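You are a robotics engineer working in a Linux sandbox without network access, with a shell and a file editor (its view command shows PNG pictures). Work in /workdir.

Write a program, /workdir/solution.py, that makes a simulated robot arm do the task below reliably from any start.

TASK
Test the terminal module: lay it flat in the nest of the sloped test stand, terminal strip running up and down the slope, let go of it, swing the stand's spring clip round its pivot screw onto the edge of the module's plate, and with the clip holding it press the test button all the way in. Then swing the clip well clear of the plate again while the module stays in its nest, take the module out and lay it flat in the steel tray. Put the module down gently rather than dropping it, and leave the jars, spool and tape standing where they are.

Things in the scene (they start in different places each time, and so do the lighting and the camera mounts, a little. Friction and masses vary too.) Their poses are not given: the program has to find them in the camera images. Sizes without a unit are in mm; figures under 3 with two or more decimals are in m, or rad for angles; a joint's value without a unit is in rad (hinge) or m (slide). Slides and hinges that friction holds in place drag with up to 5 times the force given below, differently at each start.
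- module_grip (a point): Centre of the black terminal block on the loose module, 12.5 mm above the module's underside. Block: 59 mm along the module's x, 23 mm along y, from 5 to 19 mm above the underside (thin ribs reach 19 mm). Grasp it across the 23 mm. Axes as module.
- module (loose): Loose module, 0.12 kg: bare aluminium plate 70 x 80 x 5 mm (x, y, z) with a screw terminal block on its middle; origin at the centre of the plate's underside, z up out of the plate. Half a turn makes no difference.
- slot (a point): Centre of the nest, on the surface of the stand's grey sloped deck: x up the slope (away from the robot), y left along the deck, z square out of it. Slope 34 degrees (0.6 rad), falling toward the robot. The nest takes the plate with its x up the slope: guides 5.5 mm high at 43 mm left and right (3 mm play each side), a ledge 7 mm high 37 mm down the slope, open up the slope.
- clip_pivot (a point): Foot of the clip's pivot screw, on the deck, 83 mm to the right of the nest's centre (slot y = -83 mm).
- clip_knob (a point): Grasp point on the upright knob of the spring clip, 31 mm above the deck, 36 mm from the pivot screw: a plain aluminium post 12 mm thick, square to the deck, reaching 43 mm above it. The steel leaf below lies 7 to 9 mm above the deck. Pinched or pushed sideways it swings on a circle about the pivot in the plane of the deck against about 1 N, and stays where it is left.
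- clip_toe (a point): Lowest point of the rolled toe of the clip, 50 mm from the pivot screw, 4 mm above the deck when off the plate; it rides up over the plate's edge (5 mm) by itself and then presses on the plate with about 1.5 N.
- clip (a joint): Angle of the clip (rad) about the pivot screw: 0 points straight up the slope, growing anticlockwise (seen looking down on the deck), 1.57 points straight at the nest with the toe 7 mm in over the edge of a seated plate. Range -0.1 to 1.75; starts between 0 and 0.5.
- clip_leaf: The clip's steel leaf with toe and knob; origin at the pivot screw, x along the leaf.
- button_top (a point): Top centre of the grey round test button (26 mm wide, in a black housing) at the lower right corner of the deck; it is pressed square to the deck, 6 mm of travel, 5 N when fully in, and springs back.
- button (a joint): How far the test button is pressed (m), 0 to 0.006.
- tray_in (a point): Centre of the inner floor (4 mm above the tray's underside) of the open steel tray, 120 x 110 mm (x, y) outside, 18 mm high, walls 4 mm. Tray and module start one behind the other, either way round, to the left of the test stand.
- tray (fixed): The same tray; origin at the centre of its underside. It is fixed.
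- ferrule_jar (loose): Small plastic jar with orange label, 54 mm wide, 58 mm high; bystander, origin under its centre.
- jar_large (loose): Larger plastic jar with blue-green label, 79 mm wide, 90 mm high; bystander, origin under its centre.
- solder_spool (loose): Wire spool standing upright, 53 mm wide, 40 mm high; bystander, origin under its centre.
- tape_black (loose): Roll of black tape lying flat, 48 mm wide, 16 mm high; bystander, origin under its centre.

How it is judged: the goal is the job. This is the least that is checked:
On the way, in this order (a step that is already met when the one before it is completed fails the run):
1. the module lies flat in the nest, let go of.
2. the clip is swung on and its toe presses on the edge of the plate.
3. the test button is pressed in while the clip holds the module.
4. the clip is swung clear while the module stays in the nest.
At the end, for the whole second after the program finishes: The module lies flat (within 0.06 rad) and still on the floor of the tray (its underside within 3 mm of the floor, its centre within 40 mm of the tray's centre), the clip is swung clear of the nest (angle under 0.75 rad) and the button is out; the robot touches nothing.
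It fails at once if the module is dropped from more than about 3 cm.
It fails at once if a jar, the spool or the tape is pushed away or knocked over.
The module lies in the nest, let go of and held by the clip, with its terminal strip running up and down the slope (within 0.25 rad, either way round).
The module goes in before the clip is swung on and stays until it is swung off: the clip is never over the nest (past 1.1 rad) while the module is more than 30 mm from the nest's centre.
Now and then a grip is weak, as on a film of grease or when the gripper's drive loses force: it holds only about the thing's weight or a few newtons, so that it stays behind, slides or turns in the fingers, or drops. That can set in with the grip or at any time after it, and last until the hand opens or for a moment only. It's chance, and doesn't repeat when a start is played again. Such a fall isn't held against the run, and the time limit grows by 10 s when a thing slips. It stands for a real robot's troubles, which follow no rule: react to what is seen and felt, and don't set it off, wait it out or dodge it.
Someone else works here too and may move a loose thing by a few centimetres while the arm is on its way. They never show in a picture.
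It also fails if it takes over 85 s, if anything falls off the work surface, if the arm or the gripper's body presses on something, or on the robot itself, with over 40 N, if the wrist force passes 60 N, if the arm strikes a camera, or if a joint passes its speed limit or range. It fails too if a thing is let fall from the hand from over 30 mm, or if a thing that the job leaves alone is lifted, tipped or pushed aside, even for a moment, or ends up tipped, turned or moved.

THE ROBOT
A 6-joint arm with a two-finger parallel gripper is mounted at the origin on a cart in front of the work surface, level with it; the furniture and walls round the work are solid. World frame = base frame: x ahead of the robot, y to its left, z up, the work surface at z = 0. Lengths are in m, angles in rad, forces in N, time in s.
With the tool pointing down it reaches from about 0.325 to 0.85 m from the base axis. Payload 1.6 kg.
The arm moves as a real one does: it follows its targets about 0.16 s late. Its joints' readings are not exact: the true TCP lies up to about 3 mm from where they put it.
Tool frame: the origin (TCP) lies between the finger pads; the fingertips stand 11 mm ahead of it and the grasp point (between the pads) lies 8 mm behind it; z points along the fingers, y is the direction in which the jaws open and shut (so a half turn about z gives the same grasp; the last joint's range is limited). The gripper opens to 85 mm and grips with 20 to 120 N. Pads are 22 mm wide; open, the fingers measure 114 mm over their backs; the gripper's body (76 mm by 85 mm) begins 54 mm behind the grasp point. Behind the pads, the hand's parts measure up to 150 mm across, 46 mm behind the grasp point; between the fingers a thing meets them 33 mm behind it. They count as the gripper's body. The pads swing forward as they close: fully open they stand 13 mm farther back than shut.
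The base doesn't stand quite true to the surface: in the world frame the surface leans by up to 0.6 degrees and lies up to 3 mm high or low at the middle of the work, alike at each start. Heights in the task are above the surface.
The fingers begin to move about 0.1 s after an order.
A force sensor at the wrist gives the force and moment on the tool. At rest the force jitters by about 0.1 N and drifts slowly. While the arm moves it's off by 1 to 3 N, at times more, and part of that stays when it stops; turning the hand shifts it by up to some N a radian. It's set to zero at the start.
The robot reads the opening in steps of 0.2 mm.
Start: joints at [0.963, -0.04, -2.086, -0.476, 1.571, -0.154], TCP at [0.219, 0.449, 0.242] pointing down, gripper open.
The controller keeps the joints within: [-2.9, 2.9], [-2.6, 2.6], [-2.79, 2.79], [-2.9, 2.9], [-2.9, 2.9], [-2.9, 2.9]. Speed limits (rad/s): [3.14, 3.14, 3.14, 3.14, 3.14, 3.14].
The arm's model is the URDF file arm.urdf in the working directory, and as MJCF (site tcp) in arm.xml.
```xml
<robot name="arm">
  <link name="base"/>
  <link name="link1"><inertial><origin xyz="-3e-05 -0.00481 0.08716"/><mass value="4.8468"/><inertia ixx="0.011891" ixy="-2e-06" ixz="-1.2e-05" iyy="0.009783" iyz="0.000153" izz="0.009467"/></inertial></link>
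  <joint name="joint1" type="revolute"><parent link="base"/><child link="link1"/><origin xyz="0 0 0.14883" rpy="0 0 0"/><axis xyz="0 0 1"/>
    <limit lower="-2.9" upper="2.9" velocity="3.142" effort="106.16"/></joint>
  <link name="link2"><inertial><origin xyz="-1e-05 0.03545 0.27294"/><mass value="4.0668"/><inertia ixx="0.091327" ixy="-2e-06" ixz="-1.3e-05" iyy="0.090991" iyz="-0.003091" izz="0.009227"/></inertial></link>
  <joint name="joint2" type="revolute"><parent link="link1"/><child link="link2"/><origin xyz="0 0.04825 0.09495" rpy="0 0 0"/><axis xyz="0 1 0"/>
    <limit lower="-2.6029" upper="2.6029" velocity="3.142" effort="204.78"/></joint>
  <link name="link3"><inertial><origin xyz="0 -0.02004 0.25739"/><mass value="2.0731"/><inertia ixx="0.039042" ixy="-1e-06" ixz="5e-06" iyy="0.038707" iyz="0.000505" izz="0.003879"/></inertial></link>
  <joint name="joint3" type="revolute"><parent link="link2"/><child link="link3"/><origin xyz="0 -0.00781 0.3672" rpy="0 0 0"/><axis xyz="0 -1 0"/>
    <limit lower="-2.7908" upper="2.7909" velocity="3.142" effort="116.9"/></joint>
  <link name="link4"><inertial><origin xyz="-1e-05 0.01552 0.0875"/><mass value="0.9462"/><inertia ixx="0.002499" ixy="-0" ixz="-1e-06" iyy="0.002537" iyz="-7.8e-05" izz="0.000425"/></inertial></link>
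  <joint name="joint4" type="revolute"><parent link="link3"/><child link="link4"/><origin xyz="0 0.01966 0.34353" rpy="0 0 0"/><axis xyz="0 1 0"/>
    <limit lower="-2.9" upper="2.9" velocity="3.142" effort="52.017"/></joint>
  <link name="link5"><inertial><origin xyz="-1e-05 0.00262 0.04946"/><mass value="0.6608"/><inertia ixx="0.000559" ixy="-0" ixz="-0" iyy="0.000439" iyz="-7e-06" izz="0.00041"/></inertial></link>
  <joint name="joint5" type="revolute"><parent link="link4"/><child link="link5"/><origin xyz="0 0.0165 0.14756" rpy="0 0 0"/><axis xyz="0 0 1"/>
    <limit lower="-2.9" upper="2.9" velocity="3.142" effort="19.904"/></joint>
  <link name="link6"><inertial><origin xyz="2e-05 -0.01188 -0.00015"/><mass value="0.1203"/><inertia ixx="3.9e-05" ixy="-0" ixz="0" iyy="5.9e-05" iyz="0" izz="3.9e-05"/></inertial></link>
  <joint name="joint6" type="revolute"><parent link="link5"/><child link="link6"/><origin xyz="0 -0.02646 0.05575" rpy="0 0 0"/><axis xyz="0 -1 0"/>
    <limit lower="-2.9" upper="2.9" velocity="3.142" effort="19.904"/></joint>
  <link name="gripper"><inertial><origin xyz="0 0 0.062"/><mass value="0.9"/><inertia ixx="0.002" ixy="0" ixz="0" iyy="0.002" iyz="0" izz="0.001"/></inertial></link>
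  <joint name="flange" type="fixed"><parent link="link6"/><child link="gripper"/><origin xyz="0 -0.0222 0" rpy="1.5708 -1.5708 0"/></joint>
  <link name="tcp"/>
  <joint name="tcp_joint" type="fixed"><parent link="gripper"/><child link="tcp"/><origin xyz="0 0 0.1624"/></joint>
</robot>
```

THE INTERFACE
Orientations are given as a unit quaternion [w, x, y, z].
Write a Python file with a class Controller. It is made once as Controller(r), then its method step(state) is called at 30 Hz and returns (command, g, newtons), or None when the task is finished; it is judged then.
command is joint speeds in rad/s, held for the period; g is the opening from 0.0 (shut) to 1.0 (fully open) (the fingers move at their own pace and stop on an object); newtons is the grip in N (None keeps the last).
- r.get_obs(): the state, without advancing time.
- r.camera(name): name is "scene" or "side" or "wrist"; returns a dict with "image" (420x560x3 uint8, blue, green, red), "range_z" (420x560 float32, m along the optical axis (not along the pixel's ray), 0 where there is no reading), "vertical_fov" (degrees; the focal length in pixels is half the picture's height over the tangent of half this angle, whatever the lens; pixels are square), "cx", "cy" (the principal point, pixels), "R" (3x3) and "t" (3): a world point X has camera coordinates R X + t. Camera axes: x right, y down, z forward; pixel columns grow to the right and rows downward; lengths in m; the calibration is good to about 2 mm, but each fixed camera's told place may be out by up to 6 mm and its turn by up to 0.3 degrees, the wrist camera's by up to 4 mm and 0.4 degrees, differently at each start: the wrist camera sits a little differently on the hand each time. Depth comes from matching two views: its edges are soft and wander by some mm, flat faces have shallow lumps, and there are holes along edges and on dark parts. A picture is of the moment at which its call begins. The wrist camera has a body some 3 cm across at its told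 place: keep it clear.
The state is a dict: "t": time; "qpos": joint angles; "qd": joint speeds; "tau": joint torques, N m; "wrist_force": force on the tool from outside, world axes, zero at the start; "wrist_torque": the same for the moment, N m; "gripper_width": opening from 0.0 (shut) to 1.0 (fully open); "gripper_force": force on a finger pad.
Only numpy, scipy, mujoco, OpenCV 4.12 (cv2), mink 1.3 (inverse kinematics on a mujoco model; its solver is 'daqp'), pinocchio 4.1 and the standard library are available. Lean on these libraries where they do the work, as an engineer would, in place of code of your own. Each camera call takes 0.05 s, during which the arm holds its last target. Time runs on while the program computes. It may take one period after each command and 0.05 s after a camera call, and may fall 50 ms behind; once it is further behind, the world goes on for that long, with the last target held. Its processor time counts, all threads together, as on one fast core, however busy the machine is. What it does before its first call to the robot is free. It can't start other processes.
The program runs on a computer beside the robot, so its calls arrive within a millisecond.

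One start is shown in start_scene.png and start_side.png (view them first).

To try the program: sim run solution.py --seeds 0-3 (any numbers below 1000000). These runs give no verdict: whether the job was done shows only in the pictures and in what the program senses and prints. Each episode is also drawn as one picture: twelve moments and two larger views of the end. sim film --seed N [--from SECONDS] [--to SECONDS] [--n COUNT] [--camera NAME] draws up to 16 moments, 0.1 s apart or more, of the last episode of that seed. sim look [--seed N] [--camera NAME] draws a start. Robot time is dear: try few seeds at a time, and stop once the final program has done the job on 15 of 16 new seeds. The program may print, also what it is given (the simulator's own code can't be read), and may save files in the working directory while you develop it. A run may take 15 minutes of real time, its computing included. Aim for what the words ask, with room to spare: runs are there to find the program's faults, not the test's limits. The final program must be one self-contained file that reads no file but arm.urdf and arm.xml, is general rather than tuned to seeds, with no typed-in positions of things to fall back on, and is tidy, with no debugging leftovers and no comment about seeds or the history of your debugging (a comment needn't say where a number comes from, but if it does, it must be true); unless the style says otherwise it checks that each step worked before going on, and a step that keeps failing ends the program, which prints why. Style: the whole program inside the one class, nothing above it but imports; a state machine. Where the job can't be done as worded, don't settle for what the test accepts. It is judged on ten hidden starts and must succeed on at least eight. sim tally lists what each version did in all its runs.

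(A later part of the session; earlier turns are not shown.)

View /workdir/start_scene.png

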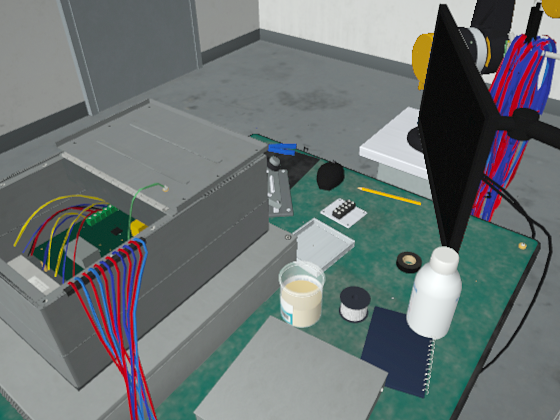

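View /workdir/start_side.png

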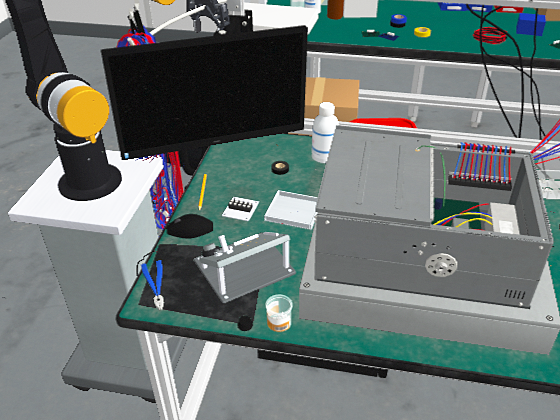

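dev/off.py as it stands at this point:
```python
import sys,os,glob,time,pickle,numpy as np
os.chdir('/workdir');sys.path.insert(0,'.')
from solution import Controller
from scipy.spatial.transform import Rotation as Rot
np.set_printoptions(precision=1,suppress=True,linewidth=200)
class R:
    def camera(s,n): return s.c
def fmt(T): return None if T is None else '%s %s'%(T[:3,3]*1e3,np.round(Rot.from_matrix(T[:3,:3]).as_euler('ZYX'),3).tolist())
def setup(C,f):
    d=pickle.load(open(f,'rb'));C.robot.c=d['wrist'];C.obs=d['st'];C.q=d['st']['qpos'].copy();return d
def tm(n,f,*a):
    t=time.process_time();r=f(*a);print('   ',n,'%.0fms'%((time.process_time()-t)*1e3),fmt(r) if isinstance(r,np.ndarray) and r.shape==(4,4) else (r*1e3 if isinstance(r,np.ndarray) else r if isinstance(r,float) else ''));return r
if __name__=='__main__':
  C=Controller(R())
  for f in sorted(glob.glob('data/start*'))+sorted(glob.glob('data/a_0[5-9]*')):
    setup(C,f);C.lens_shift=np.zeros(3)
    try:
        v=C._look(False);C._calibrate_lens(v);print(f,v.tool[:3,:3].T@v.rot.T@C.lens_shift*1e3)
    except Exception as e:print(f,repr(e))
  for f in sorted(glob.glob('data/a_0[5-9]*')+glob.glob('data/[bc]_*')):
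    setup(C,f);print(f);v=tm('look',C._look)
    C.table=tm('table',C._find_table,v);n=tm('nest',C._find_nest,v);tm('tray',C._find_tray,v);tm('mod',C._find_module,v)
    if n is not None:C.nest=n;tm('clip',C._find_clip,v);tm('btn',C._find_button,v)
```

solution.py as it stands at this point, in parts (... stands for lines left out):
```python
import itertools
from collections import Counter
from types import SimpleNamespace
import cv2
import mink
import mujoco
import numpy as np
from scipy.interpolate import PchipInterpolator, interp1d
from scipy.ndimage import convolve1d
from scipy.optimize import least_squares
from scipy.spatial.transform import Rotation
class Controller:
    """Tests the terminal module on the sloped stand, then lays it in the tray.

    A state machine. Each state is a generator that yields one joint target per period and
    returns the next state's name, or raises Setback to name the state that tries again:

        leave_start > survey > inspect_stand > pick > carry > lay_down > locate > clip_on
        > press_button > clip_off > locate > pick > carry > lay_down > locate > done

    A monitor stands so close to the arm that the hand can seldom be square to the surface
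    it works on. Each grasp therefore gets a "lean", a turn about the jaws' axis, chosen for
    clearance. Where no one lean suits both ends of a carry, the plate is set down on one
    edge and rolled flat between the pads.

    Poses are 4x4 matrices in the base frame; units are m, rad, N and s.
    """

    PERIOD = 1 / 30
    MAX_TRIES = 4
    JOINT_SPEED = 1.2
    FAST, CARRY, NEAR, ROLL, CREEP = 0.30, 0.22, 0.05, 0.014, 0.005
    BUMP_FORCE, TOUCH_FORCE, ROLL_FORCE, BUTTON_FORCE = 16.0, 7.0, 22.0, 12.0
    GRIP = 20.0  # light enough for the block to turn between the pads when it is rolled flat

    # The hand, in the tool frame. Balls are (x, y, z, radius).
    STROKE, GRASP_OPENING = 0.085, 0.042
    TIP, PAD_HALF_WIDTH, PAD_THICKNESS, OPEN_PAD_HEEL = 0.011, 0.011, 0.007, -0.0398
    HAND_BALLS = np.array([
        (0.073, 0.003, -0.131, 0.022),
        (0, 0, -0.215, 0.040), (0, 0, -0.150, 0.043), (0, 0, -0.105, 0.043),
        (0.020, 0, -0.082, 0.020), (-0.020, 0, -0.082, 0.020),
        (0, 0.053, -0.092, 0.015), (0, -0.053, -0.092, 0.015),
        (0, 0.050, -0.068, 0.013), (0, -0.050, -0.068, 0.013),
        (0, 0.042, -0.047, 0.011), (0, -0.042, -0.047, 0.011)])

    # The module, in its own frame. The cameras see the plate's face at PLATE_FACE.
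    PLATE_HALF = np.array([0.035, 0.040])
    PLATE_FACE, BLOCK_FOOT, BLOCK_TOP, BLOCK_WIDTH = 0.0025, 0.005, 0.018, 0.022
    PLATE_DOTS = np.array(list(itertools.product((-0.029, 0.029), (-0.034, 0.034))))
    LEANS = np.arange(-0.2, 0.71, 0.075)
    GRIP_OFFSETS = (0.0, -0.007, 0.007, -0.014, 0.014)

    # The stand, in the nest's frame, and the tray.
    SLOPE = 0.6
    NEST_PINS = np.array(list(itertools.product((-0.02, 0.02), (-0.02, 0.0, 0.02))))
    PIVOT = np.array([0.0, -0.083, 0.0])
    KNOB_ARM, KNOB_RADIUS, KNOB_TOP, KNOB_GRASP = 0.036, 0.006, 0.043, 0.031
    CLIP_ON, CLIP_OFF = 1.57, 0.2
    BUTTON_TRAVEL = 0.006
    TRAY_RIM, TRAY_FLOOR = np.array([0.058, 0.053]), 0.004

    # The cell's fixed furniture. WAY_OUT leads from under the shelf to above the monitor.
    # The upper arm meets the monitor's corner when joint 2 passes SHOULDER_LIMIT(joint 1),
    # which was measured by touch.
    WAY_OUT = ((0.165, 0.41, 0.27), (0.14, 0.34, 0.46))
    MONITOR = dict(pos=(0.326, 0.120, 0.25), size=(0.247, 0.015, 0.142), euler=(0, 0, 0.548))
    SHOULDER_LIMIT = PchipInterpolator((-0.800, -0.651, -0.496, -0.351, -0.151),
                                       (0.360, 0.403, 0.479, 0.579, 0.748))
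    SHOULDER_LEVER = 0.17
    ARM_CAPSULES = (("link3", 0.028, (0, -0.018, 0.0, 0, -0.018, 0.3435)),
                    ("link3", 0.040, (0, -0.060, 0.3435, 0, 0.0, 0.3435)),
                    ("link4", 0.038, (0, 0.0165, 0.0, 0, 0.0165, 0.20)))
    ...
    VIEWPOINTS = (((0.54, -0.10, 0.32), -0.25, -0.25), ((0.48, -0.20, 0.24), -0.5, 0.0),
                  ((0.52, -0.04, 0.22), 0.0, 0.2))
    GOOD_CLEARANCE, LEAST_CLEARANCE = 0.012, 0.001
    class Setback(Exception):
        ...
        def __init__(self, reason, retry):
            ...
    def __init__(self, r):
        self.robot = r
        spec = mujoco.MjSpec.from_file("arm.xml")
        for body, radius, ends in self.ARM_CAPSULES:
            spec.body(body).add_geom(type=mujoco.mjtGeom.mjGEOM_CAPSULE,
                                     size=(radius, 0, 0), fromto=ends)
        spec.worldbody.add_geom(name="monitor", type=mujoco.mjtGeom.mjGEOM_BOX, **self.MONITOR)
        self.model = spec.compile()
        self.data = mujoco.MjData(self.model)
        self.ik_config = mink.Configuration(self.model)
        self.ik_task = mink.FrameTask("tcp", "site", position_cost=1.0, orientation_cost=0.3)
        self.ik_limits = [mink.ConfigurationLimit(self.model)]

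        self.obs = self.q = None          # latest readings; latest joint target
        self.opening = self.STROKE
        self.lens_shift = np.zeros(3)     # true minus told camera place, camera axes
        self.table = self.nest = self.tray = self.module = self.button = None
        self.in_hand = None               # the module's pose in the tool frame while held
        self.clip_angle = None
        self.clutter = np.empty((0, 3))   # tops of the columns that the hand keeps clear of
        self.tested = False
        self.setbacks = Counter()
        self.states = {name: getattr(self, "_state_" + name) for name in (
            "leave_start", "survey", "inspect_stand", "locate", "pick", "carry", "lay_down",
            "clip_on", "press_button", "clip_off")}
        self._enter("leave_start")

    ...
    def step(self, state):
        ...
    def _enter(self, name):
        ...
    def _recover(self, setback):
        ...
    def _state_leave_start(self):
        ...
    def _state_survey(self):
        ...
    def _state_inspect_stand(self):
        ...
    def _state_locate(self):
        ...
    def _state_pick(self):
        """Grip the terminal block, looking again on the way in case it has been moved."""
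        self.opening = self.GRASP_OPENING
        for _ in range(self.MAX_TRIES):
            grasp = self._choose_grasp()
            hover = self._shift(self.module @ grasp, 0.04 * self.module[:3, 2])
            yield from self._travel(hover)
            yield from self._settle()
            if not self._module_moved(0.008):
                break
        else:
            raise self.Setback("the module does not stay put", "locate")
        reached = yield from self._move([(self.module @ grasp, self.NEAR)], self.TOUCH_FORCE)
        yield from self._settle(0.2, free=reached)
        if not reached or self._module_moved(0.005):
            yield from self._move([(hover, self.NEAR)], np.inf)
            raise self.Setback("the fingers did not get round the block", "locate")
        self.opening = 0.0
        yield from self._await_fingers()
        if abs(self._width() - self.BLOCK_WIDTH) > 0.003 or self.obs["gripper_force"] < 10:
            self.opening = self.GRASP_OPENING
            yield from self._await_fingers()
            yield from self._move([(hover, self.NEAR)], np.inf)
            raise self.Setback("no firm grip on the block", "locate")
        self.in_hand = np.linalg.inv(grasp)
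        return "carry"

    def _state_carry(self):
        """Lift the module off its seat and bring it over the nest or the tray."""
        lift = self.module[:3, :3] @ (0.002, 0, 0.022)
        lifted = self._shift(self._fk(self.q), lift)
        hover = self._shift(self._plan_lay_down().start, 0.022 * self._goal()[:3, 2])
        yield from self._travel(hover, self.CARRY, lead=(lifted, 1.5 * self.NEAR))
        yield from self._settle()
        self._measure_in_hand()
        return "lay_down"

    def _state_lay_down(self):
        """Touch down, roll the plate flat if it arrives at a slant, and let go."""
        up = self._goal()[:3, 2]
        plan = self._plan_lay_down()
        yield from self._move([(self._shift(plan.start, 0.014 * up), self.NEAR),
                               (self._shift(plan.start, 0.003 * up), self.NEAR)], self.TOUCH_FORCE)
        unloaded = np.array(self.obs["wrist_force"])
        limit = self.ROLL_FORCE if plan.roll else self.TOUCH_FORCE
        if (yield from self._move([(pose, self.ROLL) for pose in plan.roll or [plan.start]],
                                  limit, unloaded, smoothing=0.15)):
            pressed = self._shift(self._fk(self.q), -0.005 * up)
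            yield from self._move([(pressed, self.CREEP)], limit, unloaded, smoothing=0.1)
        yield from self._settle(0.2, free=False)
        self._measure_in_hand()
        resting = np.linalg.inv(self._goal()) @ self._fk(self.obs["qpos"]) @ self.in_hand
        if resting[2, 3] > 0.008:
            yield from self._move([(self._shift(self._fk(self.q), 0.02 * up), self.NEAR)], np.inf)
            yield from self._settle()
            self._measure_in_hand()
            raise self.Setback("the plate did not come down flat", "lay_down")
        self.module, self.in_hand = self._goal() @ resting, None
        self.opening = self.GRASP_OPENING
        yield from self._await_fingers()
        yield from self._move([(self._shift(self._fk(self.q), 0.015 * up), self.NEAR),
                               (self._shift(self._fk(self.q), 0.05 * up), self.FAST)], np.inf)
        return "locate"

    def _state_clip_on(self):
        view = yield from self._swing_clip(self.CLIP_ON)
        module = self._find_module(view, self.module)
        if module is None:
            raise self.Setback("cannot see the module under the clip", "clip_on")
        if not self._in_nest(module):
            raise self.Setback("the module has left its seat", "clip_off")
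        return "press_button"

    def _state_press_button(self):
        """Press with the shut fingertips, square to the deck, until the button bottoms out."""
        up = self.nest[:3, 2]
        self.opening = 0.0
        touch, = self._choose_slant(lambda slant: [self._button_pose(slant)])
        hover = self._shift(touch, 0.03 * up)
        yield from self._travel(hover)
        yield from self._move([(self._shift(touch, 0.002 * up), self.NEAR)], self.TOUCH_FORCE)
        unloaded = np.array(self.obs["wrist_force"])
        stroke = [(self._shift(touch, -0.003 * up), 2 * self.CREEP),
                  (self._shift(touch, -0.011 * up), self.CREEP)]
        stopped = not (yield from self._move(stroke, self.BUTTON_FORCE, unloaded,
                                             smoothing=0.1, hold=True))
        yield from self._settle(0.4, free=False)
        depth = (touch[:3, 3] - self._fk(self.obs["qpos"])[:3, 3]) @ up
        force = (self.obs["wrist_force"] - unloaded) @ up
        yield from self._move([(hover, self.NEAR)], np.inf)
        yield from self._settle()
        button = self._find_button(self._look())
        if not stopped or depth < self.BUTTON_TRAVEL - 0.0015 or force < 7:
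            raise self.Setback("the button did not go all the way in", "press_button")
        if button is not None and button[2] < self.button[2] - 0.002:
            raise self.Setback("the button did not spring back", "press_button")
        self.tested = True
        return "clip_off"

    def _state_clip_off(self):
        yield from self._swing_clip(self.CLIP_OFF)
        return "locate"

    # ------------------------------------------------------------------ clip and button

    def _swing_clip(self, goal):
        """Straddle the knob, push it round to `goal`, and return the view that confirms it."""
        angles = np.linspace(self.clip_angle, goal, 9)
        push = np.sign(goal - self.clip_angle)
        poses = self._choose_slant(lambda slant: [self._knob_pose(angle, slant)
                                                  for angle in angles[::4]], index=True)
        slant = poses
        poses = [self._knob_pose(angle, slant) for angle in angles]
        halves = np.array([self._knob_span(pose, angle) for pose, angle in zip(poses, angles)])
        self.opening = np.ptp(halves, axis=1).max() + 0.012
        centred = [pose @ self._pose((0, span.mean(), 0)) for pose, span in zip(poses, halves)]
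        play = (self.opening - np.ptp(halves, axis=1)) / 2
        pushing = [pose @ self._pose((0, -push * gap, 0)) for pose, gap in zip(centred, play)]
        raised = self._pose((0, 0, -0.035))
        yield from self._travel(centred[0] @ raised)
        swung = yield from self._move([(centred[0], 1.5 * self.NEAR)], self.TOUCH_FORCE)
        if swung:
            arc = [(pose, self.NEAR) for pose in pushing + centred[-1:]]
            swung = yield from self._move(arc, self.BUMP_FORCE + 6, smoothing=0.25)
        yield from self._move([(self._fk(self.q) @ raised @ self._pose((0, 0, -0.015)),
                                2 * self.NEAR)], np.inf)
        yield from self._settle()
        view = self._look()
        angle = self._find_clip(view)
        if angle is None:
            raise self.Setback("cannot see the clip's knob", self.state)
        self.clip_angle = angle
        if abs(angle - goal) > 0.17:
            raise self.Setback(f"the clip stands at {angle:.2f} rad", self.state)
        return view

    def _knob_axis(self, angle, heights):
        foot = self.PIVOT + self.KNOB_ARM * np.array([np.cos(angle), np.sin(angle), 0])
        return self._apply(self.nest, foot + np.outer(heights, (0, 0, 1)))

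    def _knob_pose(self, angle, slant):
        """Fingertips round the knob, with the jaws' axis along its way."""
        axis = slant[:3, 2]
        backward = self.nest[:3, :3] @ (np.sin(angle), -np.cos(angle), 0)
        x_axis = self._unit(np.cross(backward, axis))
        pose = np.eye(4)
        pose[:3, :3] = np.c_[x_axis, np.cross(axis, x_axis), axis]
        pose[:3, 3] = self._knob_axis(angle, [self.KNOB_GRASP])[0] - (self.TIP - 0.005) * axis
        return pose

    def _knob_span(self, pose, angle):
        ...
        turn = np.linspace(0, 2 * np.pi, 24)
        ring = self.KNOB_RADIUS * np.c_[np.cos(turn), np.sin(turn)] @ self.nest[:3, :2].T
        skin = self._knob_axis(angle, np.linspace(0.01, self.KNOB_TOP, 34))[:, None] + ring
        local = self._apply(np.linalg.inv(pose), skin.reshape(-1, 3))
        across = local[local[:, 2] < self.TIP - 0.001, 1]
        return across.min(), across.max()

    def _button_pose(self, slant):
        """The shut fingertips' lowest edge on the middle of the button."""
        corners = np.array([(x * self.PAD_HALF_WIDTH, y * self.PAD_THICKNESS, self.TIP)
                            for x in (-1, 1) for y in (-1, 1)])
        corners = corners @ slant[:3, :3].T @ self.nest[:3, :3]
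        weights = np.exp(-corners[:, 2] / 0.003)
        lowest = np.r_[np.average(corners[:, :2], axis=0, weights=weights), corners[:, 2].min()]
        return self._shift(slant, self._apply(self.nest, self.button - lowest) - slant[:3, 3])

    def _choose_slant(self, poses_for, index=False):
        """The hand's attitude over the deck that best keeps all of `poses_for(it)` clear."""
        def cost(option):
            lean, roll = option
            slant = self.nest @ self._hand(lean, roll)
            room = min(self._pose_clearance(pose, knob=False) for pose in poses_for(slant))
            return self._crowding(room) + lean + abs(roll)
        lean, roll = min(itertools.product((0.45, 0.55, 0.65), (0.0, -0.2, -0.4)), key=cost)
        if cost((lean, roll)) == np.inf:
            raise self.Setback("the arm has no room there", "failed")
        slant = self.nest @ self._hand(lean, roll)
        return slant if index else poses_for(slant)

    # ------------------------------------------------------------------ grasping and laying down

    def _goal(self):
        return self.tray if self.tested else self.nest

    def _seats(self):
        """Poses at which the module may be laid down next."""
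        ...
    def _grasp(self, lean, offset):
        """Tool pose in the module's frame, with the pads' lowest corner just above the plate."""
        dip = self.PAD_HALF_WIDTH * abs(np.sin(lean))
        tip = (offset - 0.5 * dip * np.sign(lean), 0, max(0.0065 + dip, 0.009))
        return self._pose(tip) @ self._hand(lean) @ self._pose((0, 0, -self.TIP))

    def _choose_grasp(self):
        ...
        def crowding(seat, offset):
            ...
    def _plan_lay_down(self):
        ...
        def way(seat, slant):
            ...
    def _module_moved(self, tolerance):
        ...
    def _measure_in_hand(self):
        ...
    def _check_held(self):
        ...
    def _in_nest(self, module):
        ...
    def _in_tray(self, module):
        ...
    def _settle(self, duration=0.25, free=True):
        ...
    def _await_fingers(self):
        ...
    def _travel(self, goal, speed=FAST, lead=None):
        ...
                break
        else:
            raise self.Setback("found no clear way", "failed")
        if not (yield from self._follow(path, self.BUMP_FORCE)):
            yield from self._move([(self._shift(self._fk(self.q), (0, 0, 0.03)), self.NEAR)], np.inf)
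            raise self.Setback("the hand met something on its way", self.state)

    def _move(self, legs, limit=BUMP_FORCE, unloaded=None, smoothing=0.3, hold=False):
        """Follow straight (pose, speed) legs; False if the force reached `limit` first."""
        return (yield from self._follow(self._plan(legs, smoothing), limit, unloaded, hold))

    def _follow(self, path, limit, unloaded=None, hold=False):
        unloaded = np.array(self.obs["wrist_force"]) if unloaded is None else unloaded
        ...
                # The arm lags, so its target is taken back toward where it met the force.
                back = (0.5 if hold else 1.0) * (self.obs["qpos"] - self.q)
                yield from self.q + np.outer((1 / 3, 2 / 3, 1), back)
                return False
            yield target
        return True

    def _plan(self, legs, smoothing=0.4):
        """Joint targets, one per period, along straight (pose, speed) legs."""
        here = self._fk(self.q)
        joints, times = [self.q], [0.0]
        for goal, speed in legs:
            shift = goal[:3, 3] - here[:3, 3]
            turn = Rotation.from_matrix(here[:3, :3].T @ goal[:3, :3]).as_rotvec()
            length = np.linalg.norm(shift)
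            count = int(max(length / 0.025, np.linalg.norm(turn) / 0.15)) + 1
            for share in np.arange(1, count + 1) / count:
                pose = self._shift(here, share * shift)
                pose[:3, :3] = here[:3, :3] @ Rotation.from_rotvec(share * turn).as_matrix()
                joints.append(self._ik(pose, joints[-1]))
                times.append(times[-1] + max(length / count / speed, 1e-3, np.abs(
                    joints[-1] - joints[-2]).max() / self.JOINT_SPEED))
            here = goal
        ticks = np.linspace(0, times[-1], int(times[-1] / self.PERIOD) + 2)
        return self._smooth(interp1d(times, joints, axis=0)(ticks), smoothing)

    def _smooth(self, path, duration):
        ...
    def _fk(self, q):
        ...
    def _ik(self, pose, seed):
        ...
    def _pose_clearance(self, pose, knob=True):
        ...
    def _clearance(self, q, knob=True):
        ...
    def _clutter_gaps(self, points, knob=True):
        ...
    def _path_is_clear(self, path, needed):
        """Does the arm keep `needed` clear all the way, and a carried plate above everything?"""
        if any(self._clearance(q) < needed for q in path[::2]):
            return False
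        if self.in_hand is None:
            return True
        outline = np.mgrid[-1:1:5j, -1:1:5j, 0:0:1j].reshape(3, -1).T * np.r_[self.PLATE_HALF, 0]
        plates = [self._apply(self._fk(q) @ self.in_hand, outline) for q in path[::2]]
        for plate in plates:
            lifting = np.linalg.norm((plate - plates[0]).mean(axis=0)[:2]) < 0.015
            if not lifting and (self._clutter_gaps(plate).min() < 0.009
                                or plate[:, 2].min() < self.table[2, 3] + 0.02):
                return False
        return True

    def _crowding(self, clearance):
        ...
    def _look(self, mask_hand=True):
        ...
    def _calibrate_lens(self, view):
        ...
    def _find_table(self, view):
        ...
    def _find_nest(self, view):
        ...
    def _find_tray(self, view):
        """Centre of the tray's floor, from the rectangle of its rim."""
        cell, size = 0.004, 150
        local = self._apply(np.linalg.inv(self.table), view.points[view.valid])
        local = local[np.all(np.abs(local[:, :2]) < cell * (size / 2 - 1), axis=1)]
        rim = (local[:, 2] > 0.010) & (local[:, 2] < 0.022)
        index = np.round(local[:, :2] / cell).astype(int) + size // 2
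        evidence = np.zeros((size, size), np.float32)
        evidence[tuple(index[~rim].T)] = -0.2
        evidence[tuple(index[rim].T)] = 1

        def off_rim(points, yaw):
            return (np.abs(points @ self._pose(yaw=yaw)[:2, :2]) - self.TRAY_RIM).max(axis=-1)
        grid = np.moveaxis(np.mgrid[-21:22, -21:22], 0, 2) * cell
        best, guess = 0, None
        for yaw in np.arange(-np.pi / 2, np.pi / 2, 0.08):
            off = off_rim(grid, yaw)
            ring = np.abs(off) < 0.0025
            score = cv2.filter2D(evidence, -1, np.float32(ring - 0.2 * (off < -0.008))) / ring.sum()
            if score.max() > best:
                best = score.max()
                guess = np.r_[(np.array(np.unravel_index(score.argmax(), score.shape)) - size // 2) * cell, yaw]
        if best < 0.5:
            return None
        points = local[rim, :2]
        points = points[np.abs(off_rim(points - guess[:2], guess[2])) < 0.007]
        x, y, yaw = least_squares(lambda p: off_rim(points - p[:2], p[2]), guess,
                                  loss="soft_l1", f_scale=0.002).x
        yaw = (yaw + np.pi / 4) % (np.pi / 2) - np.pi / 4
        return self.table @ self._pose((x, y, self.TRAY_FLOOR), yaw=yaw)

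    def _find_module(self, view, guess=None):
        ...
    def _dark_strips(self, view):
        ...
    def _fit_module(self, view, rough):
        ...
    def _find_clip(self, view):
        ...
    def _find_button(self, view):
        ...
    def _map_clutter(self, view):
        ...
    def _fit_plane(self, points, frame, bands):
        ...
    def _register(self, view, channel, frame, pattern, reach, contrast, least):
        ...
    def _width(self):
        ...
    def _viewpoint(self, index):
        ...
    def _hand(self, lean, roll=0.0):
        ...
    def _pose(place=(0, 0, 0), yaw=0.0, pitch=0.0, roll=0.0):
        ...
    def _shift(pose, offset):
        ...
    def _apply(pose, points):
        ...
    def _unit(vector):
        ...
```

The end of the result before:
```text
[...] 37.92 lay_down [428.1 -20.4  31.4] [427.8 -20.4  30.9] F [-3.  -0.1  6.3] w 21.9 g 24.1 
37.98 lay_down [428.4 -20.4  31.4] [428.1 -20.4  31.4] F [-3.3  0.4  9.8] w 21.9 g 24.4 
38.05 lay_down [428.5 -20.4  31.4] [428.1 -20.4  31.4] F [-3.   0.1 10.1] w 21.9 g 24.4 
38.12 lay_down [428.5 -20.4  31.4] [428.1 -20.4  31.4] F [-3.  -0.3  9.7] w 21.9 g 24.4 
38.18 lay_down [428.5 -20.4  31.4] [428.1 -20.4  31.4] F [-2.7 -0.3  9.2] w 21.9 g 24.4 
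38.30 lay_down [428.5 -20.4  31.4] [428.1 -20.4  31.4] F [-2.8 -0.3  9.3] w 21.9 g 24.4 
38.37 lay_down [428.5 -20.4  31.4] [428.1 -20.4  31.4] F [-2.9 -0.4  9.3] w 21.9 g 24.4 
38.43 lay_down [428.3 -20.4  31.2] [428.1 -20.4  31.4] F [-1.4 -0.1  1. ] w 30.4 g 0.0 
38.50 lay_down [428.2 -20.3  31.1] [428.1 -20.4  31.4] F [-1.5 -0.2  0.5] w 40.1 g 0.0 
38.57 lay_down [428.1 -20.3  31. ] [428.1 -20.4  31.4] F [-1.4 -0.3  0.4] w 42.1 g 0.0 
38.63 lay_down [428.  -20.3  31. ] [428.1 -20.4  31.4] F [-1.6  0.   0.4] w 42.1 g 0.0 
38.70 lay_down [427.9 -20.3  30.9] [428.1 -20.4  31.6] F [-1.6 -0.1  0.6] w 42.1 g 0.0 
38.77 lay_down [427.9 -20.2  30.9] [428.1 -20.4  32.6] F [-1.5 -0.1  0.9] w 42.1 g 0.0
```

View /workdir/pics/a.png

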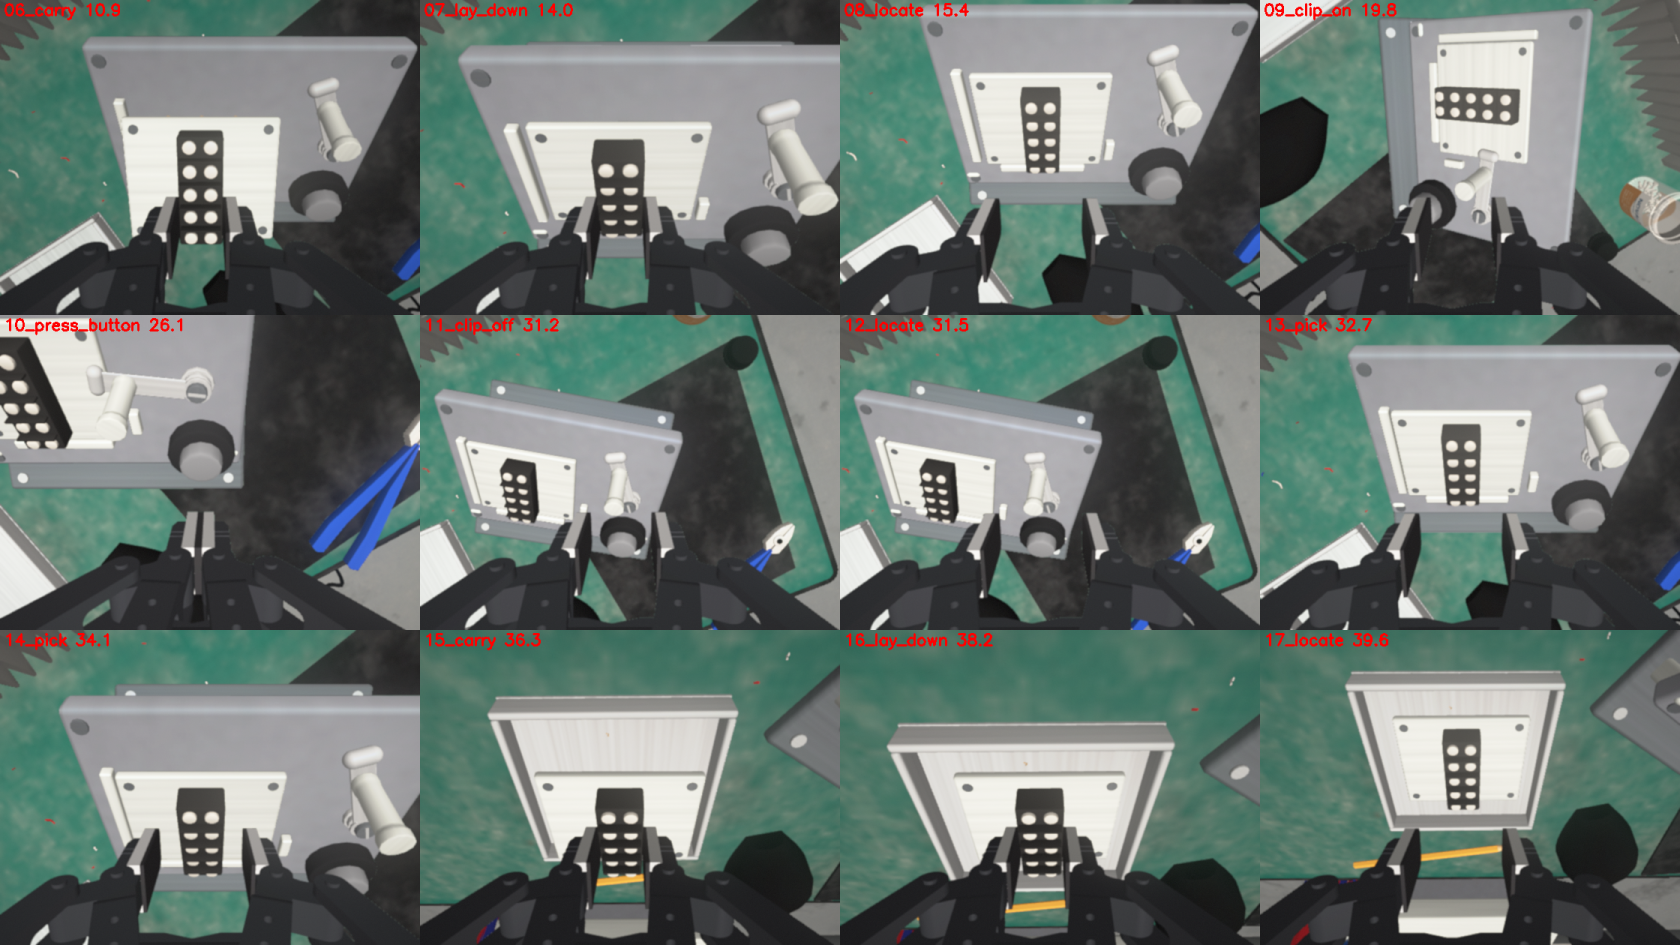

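```bash
cd /workdir; python - <<'E'
s=open('solution.py').read()
def rep(a,b,n=1):
    global s
    assert s.count(a)>=1,a
    s=s.replace(a,b)
rep("PLATE_FACE, BLOCK_FOOT, BLOCK_TOP, BLOCK_WIDTH = 0.0025, 0.005, 0.018, 0.022","PLATE_FACE, BLOCK_TOP, BLOCK_WIDTH = 0.0043, 0.019, 0.022")
rep("max(0.0065 + dip, 0.009))","max(0.0075 + dip, 0.0103))")
rep("0.30, 0.22, 0.05, 0.014, 0.005","0.30, 0.20, 0.05, 0.014, 0.004")
rep("BUMP_FORCE, TOUCH_FORCE, ROLL_FORCE, BUTTON_FORCE = 16.0, 7.0, 22.0, 12.0","BUMP_FORCE, TOUCH_FORCE, PUSH_FORCE, BUTTON_FORCE = 16.0, 6.0, 24.0, 12.0\n    LIFT = 0.028")
rep("TRAY_RIM, TRAY_FLOOR = np.array([0.058, 0.053]), 0.004","TRAY_RIM = np.array([0.058, 0.053])")
rep("""        yaw = (yaw + np.pi / 4) % (np.pi / 2) - np.pi / 4
        return self.table @ self._pose((x, y, self.TRAY_FLOOR), yaw=yaw)
""","""        floor = np.median(local[off_rim(local[:, :2] - (x, y), yaw) < -0.012, 2])
        return self.table @ self._pose((x, y, floor), yaw=(yaw + np.pi / 4) % (np.pi / 2) - np.pi / 4)
""")
rep("(0.002, 0, 0.022)","(0.002, 0, self.LIFT)")
rep("0.022 * self._goal()","self.LIFT * self._goal()")
rep("self.table[2, 3] + 0.02)","self.table[2, 3] + 0.022)")
a=s.index("    def _state_lay_down");b=s.index("    def _state_clip_on")
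s=s[:a]+'''    def _state_lay_down(self):
        """Touch down, roll the plate flat if it arrives at a slant, and let go."""
        up = self._goal()[:3, 2]
        plan = self._plan_lay_down()
        unloaded = np.array(self.obs["wrist_force"])
        approach = [(self._shift(plan.start, height * up), self.NEAR) for height in (0.014, 0.003)]
        if (yield from self._move(approach, self.TOUCH_FORCE)) and plan.roll:
            # The roll is aimed a little high, so that it ends in the slow press below.
            highs = np.linspace(0, 0.0015, len(plan.roll))
            yield from self._move([(self._shift(pose, high * up), self.ROLL)
                                   for pose, high in zip(plan.roll, highs)], self.PUSH_FORCE, 0.15)
        for _ in range(3):
            if np.linalg.norm(self.obs["wrist_force"] - unloaded) < self.PUSH_FORCE:
                pressed = self._shift(self._fk(self.q), -0.007 * up)
                yield from self._move([(pressed, self.CREEP)], self.TOUCH_FORCE, 0.1)
            yield from self._settle(0.15, free=False)
            self._measure_in_hand()
            module = self._fk(self.obs["qpos"]) @ self.in_hand
            local = np.linalg.inv(self._goal()) @ module
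            if local[2, 3] < 0.002 and local[2, 2] > np.cos(0.04):
                break
        if local[2, 3] > 0.006:
            yield from self._move([(self._shift(self._fk(self.q), self.LIFT * up), self.NEAR)])
            yield from self._settle()
            self._measure_in_hand()
            raise self.Setback("the plate did not come down flat", "lay_down")
        self.module, self.in_hand = module, None
        self.opening = self.GRASP_OPENING
        yield from self._await_fingers()
        yield from self._move([(self._shift(self._fk(self.q), 0.015 * up), self.NEAR),
                               (self._shift(self._fk(self.q), 0.05 * up), self.FAST)])
        return "locate"

'''+s[b:]
a=s.index("    def _state_press_button");b=s.index("    def _state_clip_off")
s=s[:a]+'''    def _state_press_button(self):
        """Press with the shut fingertips, square to the deck, until the button bottoms out."""
        up = self.nest[:3, 2]
        self.opening = 0.0
        touch = self._button_pose(self._choose_attitude(lambda attitude: [
            self._shift(self._button_pose(attitude), height * up)
            for height in (-self.BUTTON_TRAVEL, 0.02)]))
        hover = self._shift(touch, 0.02 * up)
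        yield from self._travel(hover)
        yield from self._move([(self._shift(touch, 0.002 * up), self.NEAR)], self.TOUCH_FORCE)
        unloaded = np.array(self.obs["wrist_force"])
        stroke = [(self._shift(touch, -0.003 * up), 2 * self.CREEP),
                  (self._shift(touch, -0.011 * up), self.CREEP)]
        stopped = not (yield from self._move(stroke, self.BUTTON_FORCE, 0.1, recoil=0.5))
        yield from self._settle(0.4, free=False)
        depth = (touch[:3, 3] - self._fk(self.obs["qpos"])[:3, 3]) @ up
        force = (self.obs["wrist_force"] - unloaded) @ up
        yield from self._move([(hover, self.NEAR)])
        yield from self._move([(self._shift(hover, (0, 0, 0.03)), self.FAST)])
        yield from self._settle()
        button = self._find_button(self._look())
        if not stopped or depth < self.BUTTON_TRAVEL - 0.0015 or force < 8:
            raise self.Setback("the button did not go all the way in", "press_button")
        if button is None or button[2] < self.button[2] - 0.002:
            raise self.Setback("the button is not seen to spring back", "press_button")
        self.tested = True
        return "clip_off"

'''+s[b:]
a=s.index("    def _swing_clip");b=s.index("    def _knob_axis")
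s=s[:a]+'''    def _swing_clip(self, goal):
        """Straddle the knob, push it round to `goal`, and return the view that confirms it."""
        shares = np.linspace(0, 1, 9)
        angles = self.clip_angle + shares * (goal - self.clip_angle)
        # The pad rises as it pushes, so that its friction cannot wedge the toe onto the plate.
        heights = self.KNOB_GRASP - 0.004 + 0.007 * np.sqrt(shares)
        attitude = self._choose_attitude(lambda attitude: [
            self._knob_pose(angles[i], heights[i], attitude) for i in (0, 4, 8)])
        poses = [self._knob_pose(*place, attitude) for place in zip(angles, heights)]
        spans = np.array([self._knob_span(pose, angle) for pose, angle in zip(poses, angles)])
        self.opening = np.ptp(spans, axis=1).max() + 0.011
        centred = [pose @ self._pose((0, span.mean(), 0)) for pose, span in zip(poses, spans)]
        plays = np.sign(goal - self.clip_angle) * (self.opening - np.ptp(spans, axis=1)) / 2
        pushing = [pose @ self._pose((0, -play, 0)) for pose, play in zip(centred, plays)]

        yield from self._travel(centred[0] @ self._pose((0, 0, -0.035)))
        if (yield from self._move([(centred[0], self.NEAR)], self.TOUCH_FORCE)):
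            arc = [(pose, 0.7 * self.NEAR) for pose in pushing]
            if (yield from self._move(arc, self.PUSH_FORCE, 0.25)):
                yield from self._settle(0.2, free=False)
                yield from self._move([(centred[-1], self.NEAR)], smoothing=0.2)
        yield from self._move([(self._fk(self.q) @ self._pose((0, 0, -0.05)), 2 * self.NEAR)])
        yield from self._settle()
        view = self._look()
        angle = self._find_clip(view)
        if angle is None:
            raise self.Setback("cannot see the clip's knob", self.state)
        self.clip_angle = angle
        if abs(angle - goal) > 0.17:
            raise self.Setback(f"the clip stands at {angle:.2f} rad", self.state)
        return view

'''+s[b:]
rep("def _knob_pose(self, angle, slant):","def _knob_pose(self, angle, height, attitude):")
rep("axis = slant[:3, 2]","axis = attitude[:3, 2]")
rep("self._knob_axis(angle, [self.KNOB_GRASP])[0]","self._knob_axis(angle, [height])[0]")
rep("def _button_pose(self, slant):","def _button_pose(self, attitude):")
rep("corners @ slant[:3, :3].T","corners @ attitude[:3, :3].T")
rep("return self._shift(slant, self._apply(self.nest, self.button - lowest) - slant[:3, 3])","return self._shift(attitude, self._apply(self.nest, self.button - lowest) - attitude[:3, 3])")
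a=s.index("    def _choose_slant");b=s.index("    # ------------------------------------------------------------------ grasping")
s=s[:a]+'''    def _choose_attitude(self, poses_for):
        """The hand's attitude over the deck that best keeps all of `poses_for(attitude)` clear."""
        best, least = None, np.inf
        for lean, roll in itertools.product((0.45, 0.55, 0.65, 0.75), (0.0, -0.2, -0.4, -0.55)):
            attitude = self.nest @ self._hand(lean, roll)
            room = min(self._pose_clearance(pose, knob=False) for pose in poses_for(attitude))
            cost = self._crowding(room) + lean + abs(roll)
            if cost < least:
                best, least = attitude, cost
        if best is None:
            raise self.Setback("the arm has no room there", "failed")
        return best

'''+s[b:]
a=s.index("    def _move(self");b=s.index("    def _plan(self")
s=s[:a]+'''    def _move(self, legs, limit=np.inf, smoothing=0.3, recoil=1.0):
        """Follow straight (pose, speed) legs; False if the force changed by `limit` first."""
        return (yield from self._follow(self._plan(legs, smoothing), limit, recoil))

    def _follow(self, path, limit, recoil=1.0):
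        before = np.array(self.obs["wrist_force"])
        for target in path:
            self._check_held()
            if np.linalg.norm(self.obs["wrist_force"] - before) > limit:
                # The arm lags, so its target is taken back toward where it met the force.
                yield from self.q + np.outer((0.5, 1), recoil * (self.obs["qpos"] - self.q))
                return False
            yield target
        return True

'''+s[b:]
s=s.replace("self.NEAR)], np.inf)","self.NEAR)])")
open('solution.py','w').write(s)
E
cat > dev/kin.py <<'E'
"""Kinematic dry run of the planner on sampled layouts (no simulator)."""
from off import *
from types import SimpleNamespace as NS
import io,contextlib
from multiprocessing import Pool
C0=Controller(R());d=setup(C0,sorted(glob.glob('data/r17808404/02*'))[0]);C0.lens_shift=d['lens'];v=C0._look();C0.table=C0._find_table(v);C0.nest=C0._find_nest(v);C0._map_clutter(v)
d=setup(C0,sorted(glob.glob('data/r17808404/03*'))[0]);C0._map_clutter(C0._look())
L=C0._apply(np.linalg.inv(C0.nest),C0.clutter);isst=(abs(L[:,0])<.08)&(L[:,1]<.07)&(L[:,1]>-.12)&(L[:,2]<.04)&(L[:,2]>-.03)
class K(Controller):
    def __init__(s,seed):
        super().__init__(None);g=np.random.default_rng(seed);U=lambda a,b:g.choice([a,b,g.uniform(a,b)]);P=s._pose
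        s.N=P((U(.475,.525),U(-.24,-.185),.068),yaw=U(-.87,-.53),pitch=-.587)
        xs=[U(.41,.445),U(.545,.575)];g.shuffle(xs)
        s.M=P((xs[0],U(-.045,.01),.003),yaw=U(-.3,.3));s.Tr=P((xs[1],U(-.04,.005),.007),yaw=U(-.2,.2));s.ca=U(0,.5);s.held=None;s.info={};s.desc=f'nest {fmt(s.N)} mod {fmt(s.M)} tray {fmt(s.Tr)} clip {s.ca:.2f}'
    def _look(s,mask_hand=True):return NS(tool=s._fk(s.obs['qpos']))
    def _calibrate_lens(s,v):pass
    def _find_table(s,v):return s._pose((.5,0,.005))
    def _find_nest(s,v):return s.N
    def _find_tray(s,v):return s.Tr
    def _find_clip(s,v):return {'clip_on':1.57,'clip_off':.2}.get(s.state,s.ca)
    def _find_button(s,v):return np.array([-.042,-.083,.022])
    def _map_clutter(s,v):s.clutter=np.r_[C0.clutter[~isst],s._apply(s.N,L[isst])]
    def _find_module(s,v,guess=None):
        if s.state=='carry':return v.tool@s.in_hand
        if s.state=='lay_down':s.M=s._goal().copy()
        return s.M
    def _plan_lay_down(s):
        p=super()._plan_lay_down();s.info['roll%d'%s.tested]=round(float(np.arccos(min(1,(p.start@s.in_hand)[:3,2]@s._goal()[:3,2]))),2);s.info['dx%d'%s.tested]=round(np.linalg.inv(s.in_hand)[0,3]*1e3);s.plan=p;return p
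    def _choose_attitude(s,f):
        a=super()._choose_attitude(f);s.info[s.state[-3:]+'_att']=np.round(Rot.from_matrix((np.linalg.inv(s.nest)@a@s._pose(roll=np.pi))[:3,:3]).as_euler('ZYX')[1:],2).tolist();s.att=a;return a
def run(seed):
    s=K(seed);q=np.array([0.963,-0.04,-2.086,-0.476,1.571,-0.154]);t=0;w=1;least={};out=io.StringIO();vmax=0
    with contextlib.redirect_stdout(out):
      while t<120:
        F=np.zeros(3);T=s._fk(q)
        if s.state=='press_button' and hasattr(s,'att'):
            dp=(s._button_pose(s.att)[:3,3]-T[:3,3])@s.N[:3,2];F=s.N[:3,2]*max(0,dp-.006)*3e4
        if s.state=='lay_down':
            up=s._goal()[:3,2];dp=((s.plan.roll[-1] if s.plan.roll else s.plan.start)[:3,3]-T[:3,3])@up;F=up*max(0,dp)*2e4
        o=s.step(dict(t=t,qpos=q,wrist_force=F,gripper_width=w,gripper_force=22))
        if o is None:break
        q=q+o[0]/30;vmax=max(vmax,abs(o[0]).max());w=max(o[1],.022/.085) if s.state in('pick','carry','lay_down') else o[1];t+=1/30
        if s.table is not None:least[s.state]=min(least.get(s.state,99),round(1e3*s._clearance(q,not s.state.startswith('clip'))))
    bad=s.state!='done' or min(least.values())<4
    return (f'{seed} {s.state} t{t:.0f} v{vmax:.1f} min {min(least.values())} {min(least,key=least.get)} {s.info}'+(f'\n      {s.desc}\n      {least}\n      {out.getvalue()[:300]}' if bad else ''))
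if __name__=='__main__':
    with Pool(4) as p:
        for r in p.map(run,range(int(sys.argv[1]),int(sys.argv[2]))):print(r)
E
time OMP_NUM_THREADS=1 python dev/kin.py 0 40
```

```text
0 failed t34 v1.2 min 2 pick {'roll0': 0.0, 'dx0': -11, '_on_att': [0.45, -0.55], 'ton_att': [0.55, -0.4], 'off_att': [0.45, -0.4], 'roll1': 0.3, 'dx1': -11}
      nest [ 525. -240.   68.] [-0.87, -0.587, 0.0] mod [441.9  10.    3. ] [0.19, 0.0, 0.0] tray [563.2   5.    7. ] [-0.187, 0.0, 0.0] clip 0.36
      {'inspect_stand': 26, 'pick': 2, 'carry': 17, 'lay_down': 2, 'locate': 29, 'clip_on': 7, 'press_button': 12, 'clip_off': 10}
      34.4 s, carry: found no clear way; going on with failed

1 done t43 v1.2 min 8 lay_down {'roll0': 0.52, 'dx0': -13, '_on_att': [0.55, -0.0], 'ton_att': [0.65, -0.0], 'off_att': [0.55, -0.0], 'roll1': 0.0, 'dx1': 3}
2 done t42 v1.2 min 5 pick {'roll0': 0.38, 'dx0': -13, '_on_att': [0.65, -0.2], 'ton_att': [0.75, -0.0], 'off_att': [0.65, -0.0], 'roll1': 0.0, 'dx1': 3}
3 done t43 v1.2 min 11 lay_down {'roll0': 0.52, 'dx0': -13, '_on_att': [0.55, -0.0], 'ton_att': [0.65, -0.0], 'off_att': [0.55, -0.0], 'roll1': 0.0, 'dx1': 3}
4 done t43 v1.2 min 11 pick {'roll0': 0.38, 'dx0': -13, '_on_att': [0.55, -0.0], 'ton_att': [0.65, -0.0], 'off_att': [0.55, -0.0], 'roll1': 0.0, 'dx1': 3}
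5 done t41 v1.2 min 13 pick {'roll0': 0.0, 'dx0': 3, '_on_att': [0.45, -0.0], 'ton_att': [0.55, -0.0], 'off_att': [0.45, -0.0], 'roll1': 0.15, 'dx1': 3}
6 done t42 v1.2 min 11 pick {'roll0': 0.0, 'dx0': 3, '_on_att': [0.55, -0.0], 'ton_att': [0.65, -0.0], 'off_att': [0.55, -0.0], 'roll1': 0.15, 'dx1': 3}
7 done t41 v1.2 min 12 pick {'roll0': 0.0, 'dx0': 3, '_on_att': [0.45, -0.0], 'ton_att': [0.55, -0.0], 'off_att': [0.45, -0.0], 'roll1': 0.53, 'dx1': 3}
8 done t42 v1.2 min 8 carry {'roll0': 0.23, 'dx0': -12, '_on_att': [0.55, -0.0], 'ton_att': [0.65, -0.0], 'off_att': [0.55, -0.0], 'roll1': 0.0, 'dx1': 3}
9 failed t37 v1.2 min 2 lay_down {'roll0': 0.45, 'dx0': -13, '_on_att': [0.65, -0.4], 'ton_att': [0.75, -0.4], 'off_att': [0.65, -0.4], 'roll1': 0.0, 'dx1': -10}
      nest [ 518.5 -240.    68. ] [-0.53, -0.587, 0.0] mod [570.8 -43.5   3. ] [0.3, 0.0, 0.0] tray [442.  -37.1   7. ] [-0.2, 0.0, 0.0] clip 0.50
      {'inspect_stand': 24, 'pick': 4, 'carry': 13, 'lay_down': 2, 'locate': 21, 'clip_on': 2, 'press_button': 2, 'clip_off': 2}
      37.0 s, carry: found no clear way; going on with failed

10 done t44 v1.2 min 12 pick {'roll0': 0.0, 'dx0': 3, '_on_att': [0.55, -0.0], 'ton_att': [0.65, -0.0], 'off_att': [0.55, -0.0], 'roll1': 0.6, 'dx1': 17}
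11 done t41 v1.2 min 12 pick {'roll0': 0.15, 'dx0': -12, '_on_att': [0.45, -0.0], 'ton_att': [0.55, -0.0], 'off_att': [0.45, -0.0], 'roll1': 0.0, 'dx1': 3}
12 done t44 v1.2 min 7 carry {'roll0': 0.68, 'dx0': -14, '_on_att': [0.65, -0.2], 'ton_att': [0.75, -0.2], 'off_att': [0.65, -0.0], 'roll1': 0.0, 'dx1': 3}
13 done t42 v1.2 min 12 lay_down {'roll0': 0.6, 'dx0': -14, '_on_att': [0.45, -0.0], 'ton_att': [0.55, -0.0], 'off_att': [0.45, -0.0], 'roll1': 0.0, 'dx1': 3}
14 done t41 v1.2 min 11 pick {'roll0': 0.0, 'dx0': 3, '_on_att': [0.55, -0.2], 'ton_att': [0.65, -0.0], 'off_att': [0.55, -0.0], 'roll1': 0.15, 'dx1': 3}
15 done t43 v1.2 min 6 pick {'roll0': 0.68, 'dx0': -14, '_on_att': [0.65, -0.4], 'ton_att': [0.75, -0.4], 'off_att': [0.65, -0.4], 'roll1': 0.0, 'dx1': 4}
16 done t41 v1.2 min 11 lay_down {'roll0': 0.0, 'dx0': 2, '_on_att': [0.45, -0.0], 'ton_att': [0.55, -0.0], 'off_att': [0.45, -0.0], 'roll1': 0.07, 'dx1': 2}
17 done t42 v1.2 min 12 pick {'roll0': 0.0, 'dx0': 3, '_on_att': [0.55, -0.0], 'ton_att': [0.65, -0.0], 'off_att': [0.55, -0.0], 'roll1': 0.68, 'dx1': -4}
18 done t42 v1.2 min 12 press_button {'roll0': 0.0, 'dx0': 3, '_on_att': [0.45, -0.0], 'ton_att': [0.55, -0.0], 'off_att': [0.45, -0.0], 'roll1': 0.22, 'dx1': 3}
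19 done t43 v1.2 min 4 clip_on {'roll0': 0.3, 'dx0': -12, '_on_att': [0.65, -0.55], 'ton_att': [0.75, -0.55], 'off_att': [0.65, -0.4], 'roll1': 0.0, 'dx1': -10}
20 done t41 v1.2 min 11 lay_down {'roll0': 0.0, 'dx0': 2, '_on_att': [0.45, -0.0], 'ton_att': [0.55, -0.0], 'off_att': [0.45, -0.0], 'roll1': 0.45, 'dx1': 2}
21 done t42 v1.2 min 8 pick {'roll0': 0.22, 'dx0': 1, '_on_att': [0.45, -0.0], 'ton_att': [0.55, -0.0], 'off_att': [0.45, -0.0], 'roll1': 0.0, 'dx1': 3}
22 failed t34 v1.2 min 2 pick {'roll0': 0.0, 'dx0': -11, '_on_att': [0.45, -0.55], 'ton_att': [0.55, -0.4], 'off_att': [0.45, -0.4], 'roll1': 0.15, 'dx1': -11}
      nest [ 525. -240.   68.] [-0.87, -0.587, 0.0] mod [445. -45.   3.] [0.3, 0.0, 0.0] tray [545.   5.   7.] [0.2, 0.0, 0.0] clip 0.50
      {'inspect_stand': 26, 'pick': 2, 'carry': 17, 'lay_down': 2, 'locate': 29, 'clip_on': 8, 'press_button': 12, 'clip_off': 10}
      33.8 s, carry: found no clear way; going on with failed

23 done t42 v1.2 min 9 pick {'roll0': 0.15, 'dx0': 2, '_on_att': [0.45, -0.0], 'ton_att': [0.55, -0.0], 'off_att': [0.45, -0.0], 'roll1': 0.0, 'dx1': 3}
24 done t42 v1.2 min 10 lay_down {'roll0': 0.0, 'dx0': 3, '_on_att': [0.45, -0.0], 'ton_att': [0.55, -0.0], 'off_att': [0.45, -0.0], 'roll1': 0.53, 'dx1': 10}
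25 done t44 v1.2 min 7 carry {'roll0': 0.68, 'dx0': -14, '_on_att': [0.55, -0.0], 'ton_att': [0.65, -0.0], 'off_att': [0.55, -0.0], 'roll1': 0.0, 'dx1': 4}
26 failed t8 v1.2 min 15 pick {}
      nest [ 525. -240.   68.] [-0.628, -0.587, -0.0] mod [564. -45.   3.] [-0.3, 0.0, 0.0] tray [429.2 -40.    7. ] [0.008, 0.0, 0.0] clip 0.10
      {'inspect_stand': 23, 'pick': 15}
      8.4 s, carry: the hand has no room to lay the module down; going on with failed

27 done t42 v1.2 min 7 clip_on {'roll0': 0.0, 'dx0': 3, '_on_att': [0.65, -0.2], 'ton_att': [0.75, -0.0], 'off_att': [0.65, -0.0], 'roll1': 0.23, 'dx1': 3}
28 done t41 v1.2 min 11 pick {'roll0': 0.0, 'dx0': 3, '_on_att': [0.45, -0.0], 'ton_att': [0.55, -0.0], 'off_att': [0.45, -0.0], 'roll1': 0.07, 'dx1': 2}
29 done t42 v1.2 min 11 clip_on {'roll0': 0.45, 'dx0': -13, '_on_att': [0.55, -0.0], 'ton_att': [0.65, -0.0], 'off_att': [0.55, -0.0], 'roll1': 0.0, 'dx1': 3}
30 done t41 v1.2 min 6 carry {'roll0': 0.07, 'dx0': -5, '_on_att': [0.45, -0.0], 'ton_att': [0.55, -0.0], 'off_att': [0.45, -0.0], 'roll1': 0.0, 'dx1': 2}
31 failed t9 v1.2 min 8 pick {}
      nest [ 525. -240.   68.] [-0.53, -0.587, 0.0] mod [546.5  10.    3. ] [-0.3, 0.0, 0.0] tray [411.4 -40.    7. ] [-0.116, 0.0, 0.0] clip 0.50
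      {'inspect_stand': 22, 'pick': 8}
      8.6 s, carry: the hand has no room to lay the module down; going on with failed

32 done t41 v1.2 min 6 carry {'roll0': 0.0, 'dx0': 3, '_on_att': [0.45, -0.0], 'ton_att': [0.55, -0.0], 'off_att': [0.45, -0.0], 'roll1': 0.15, 'dx1': 3}
33 done t41 v1.2 min 10 pick {'roll0': 0.0, 'dx0': 3, '_on_att': [0.55, -0.2], 'ton_att': [0.65, -0.0], 'off_att': [0.55, -0.0], 'roll1': 0.53, 'dx1': -4}
34 done t43 v1.2 min 8 pick {'roll0': 0.22, 'dx0': -12, '_on_att': [0.45, -0.0], 'ton_att': [0.55, -0.0], 'off_att': [0.45, -0.0], 'roll1': 0.0, 'dx1': 3}
35 done t40 v1.2 min 4 pick {'roll0': 0.07, 'dx0': 2, '_on_att': [0.45, -0.0], 'ton_att': [0.55, -0.0], 'off_att': [0.45, -0.0], 'roll1': 0.0, 'dx1': 2}
36 done t43 v1.2 min 7 carry {'roll0': 0.6, 'dx0': -14, '_on_att': [0.55, -0.0], 'ton_att': [0.55, -0.0], 'off_att': [0.45, -0.0], 'roll1': 0.0, 'dx1': 3}
37 done t42 v1.2 min 11 pick {'roll0': 0.22, 'dx0': 1, '_on_att': [0.45, -0.0], 'ton_att': [0.55, -0.0], 'off_att': [0.45, -0.0], 'roll1': 0.0, 'dx1': 3}
38 done t44 v1.2 min 11 pick {'roll0': 0.37, 'dx0': -13, '_on_att': [0.55, -0.0], 'ton_att': [0.65, -0.0], 'off_att': [0.55, -0.0], 'roll1': 0.0, 'dx1': 3}
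39 done t41 v1.2 min 8 pick {'roll0': 0.07, 'dx0': 2, '_on_att': [0.45, -0.0], 'ton_att': [0.55, -0.0], 'off_att': [0.45, -0.0], 'roll1': 0.0, 'dx1': 2}

real	0m26.943s
user	1m28.300s
sys	0m0.651s
```

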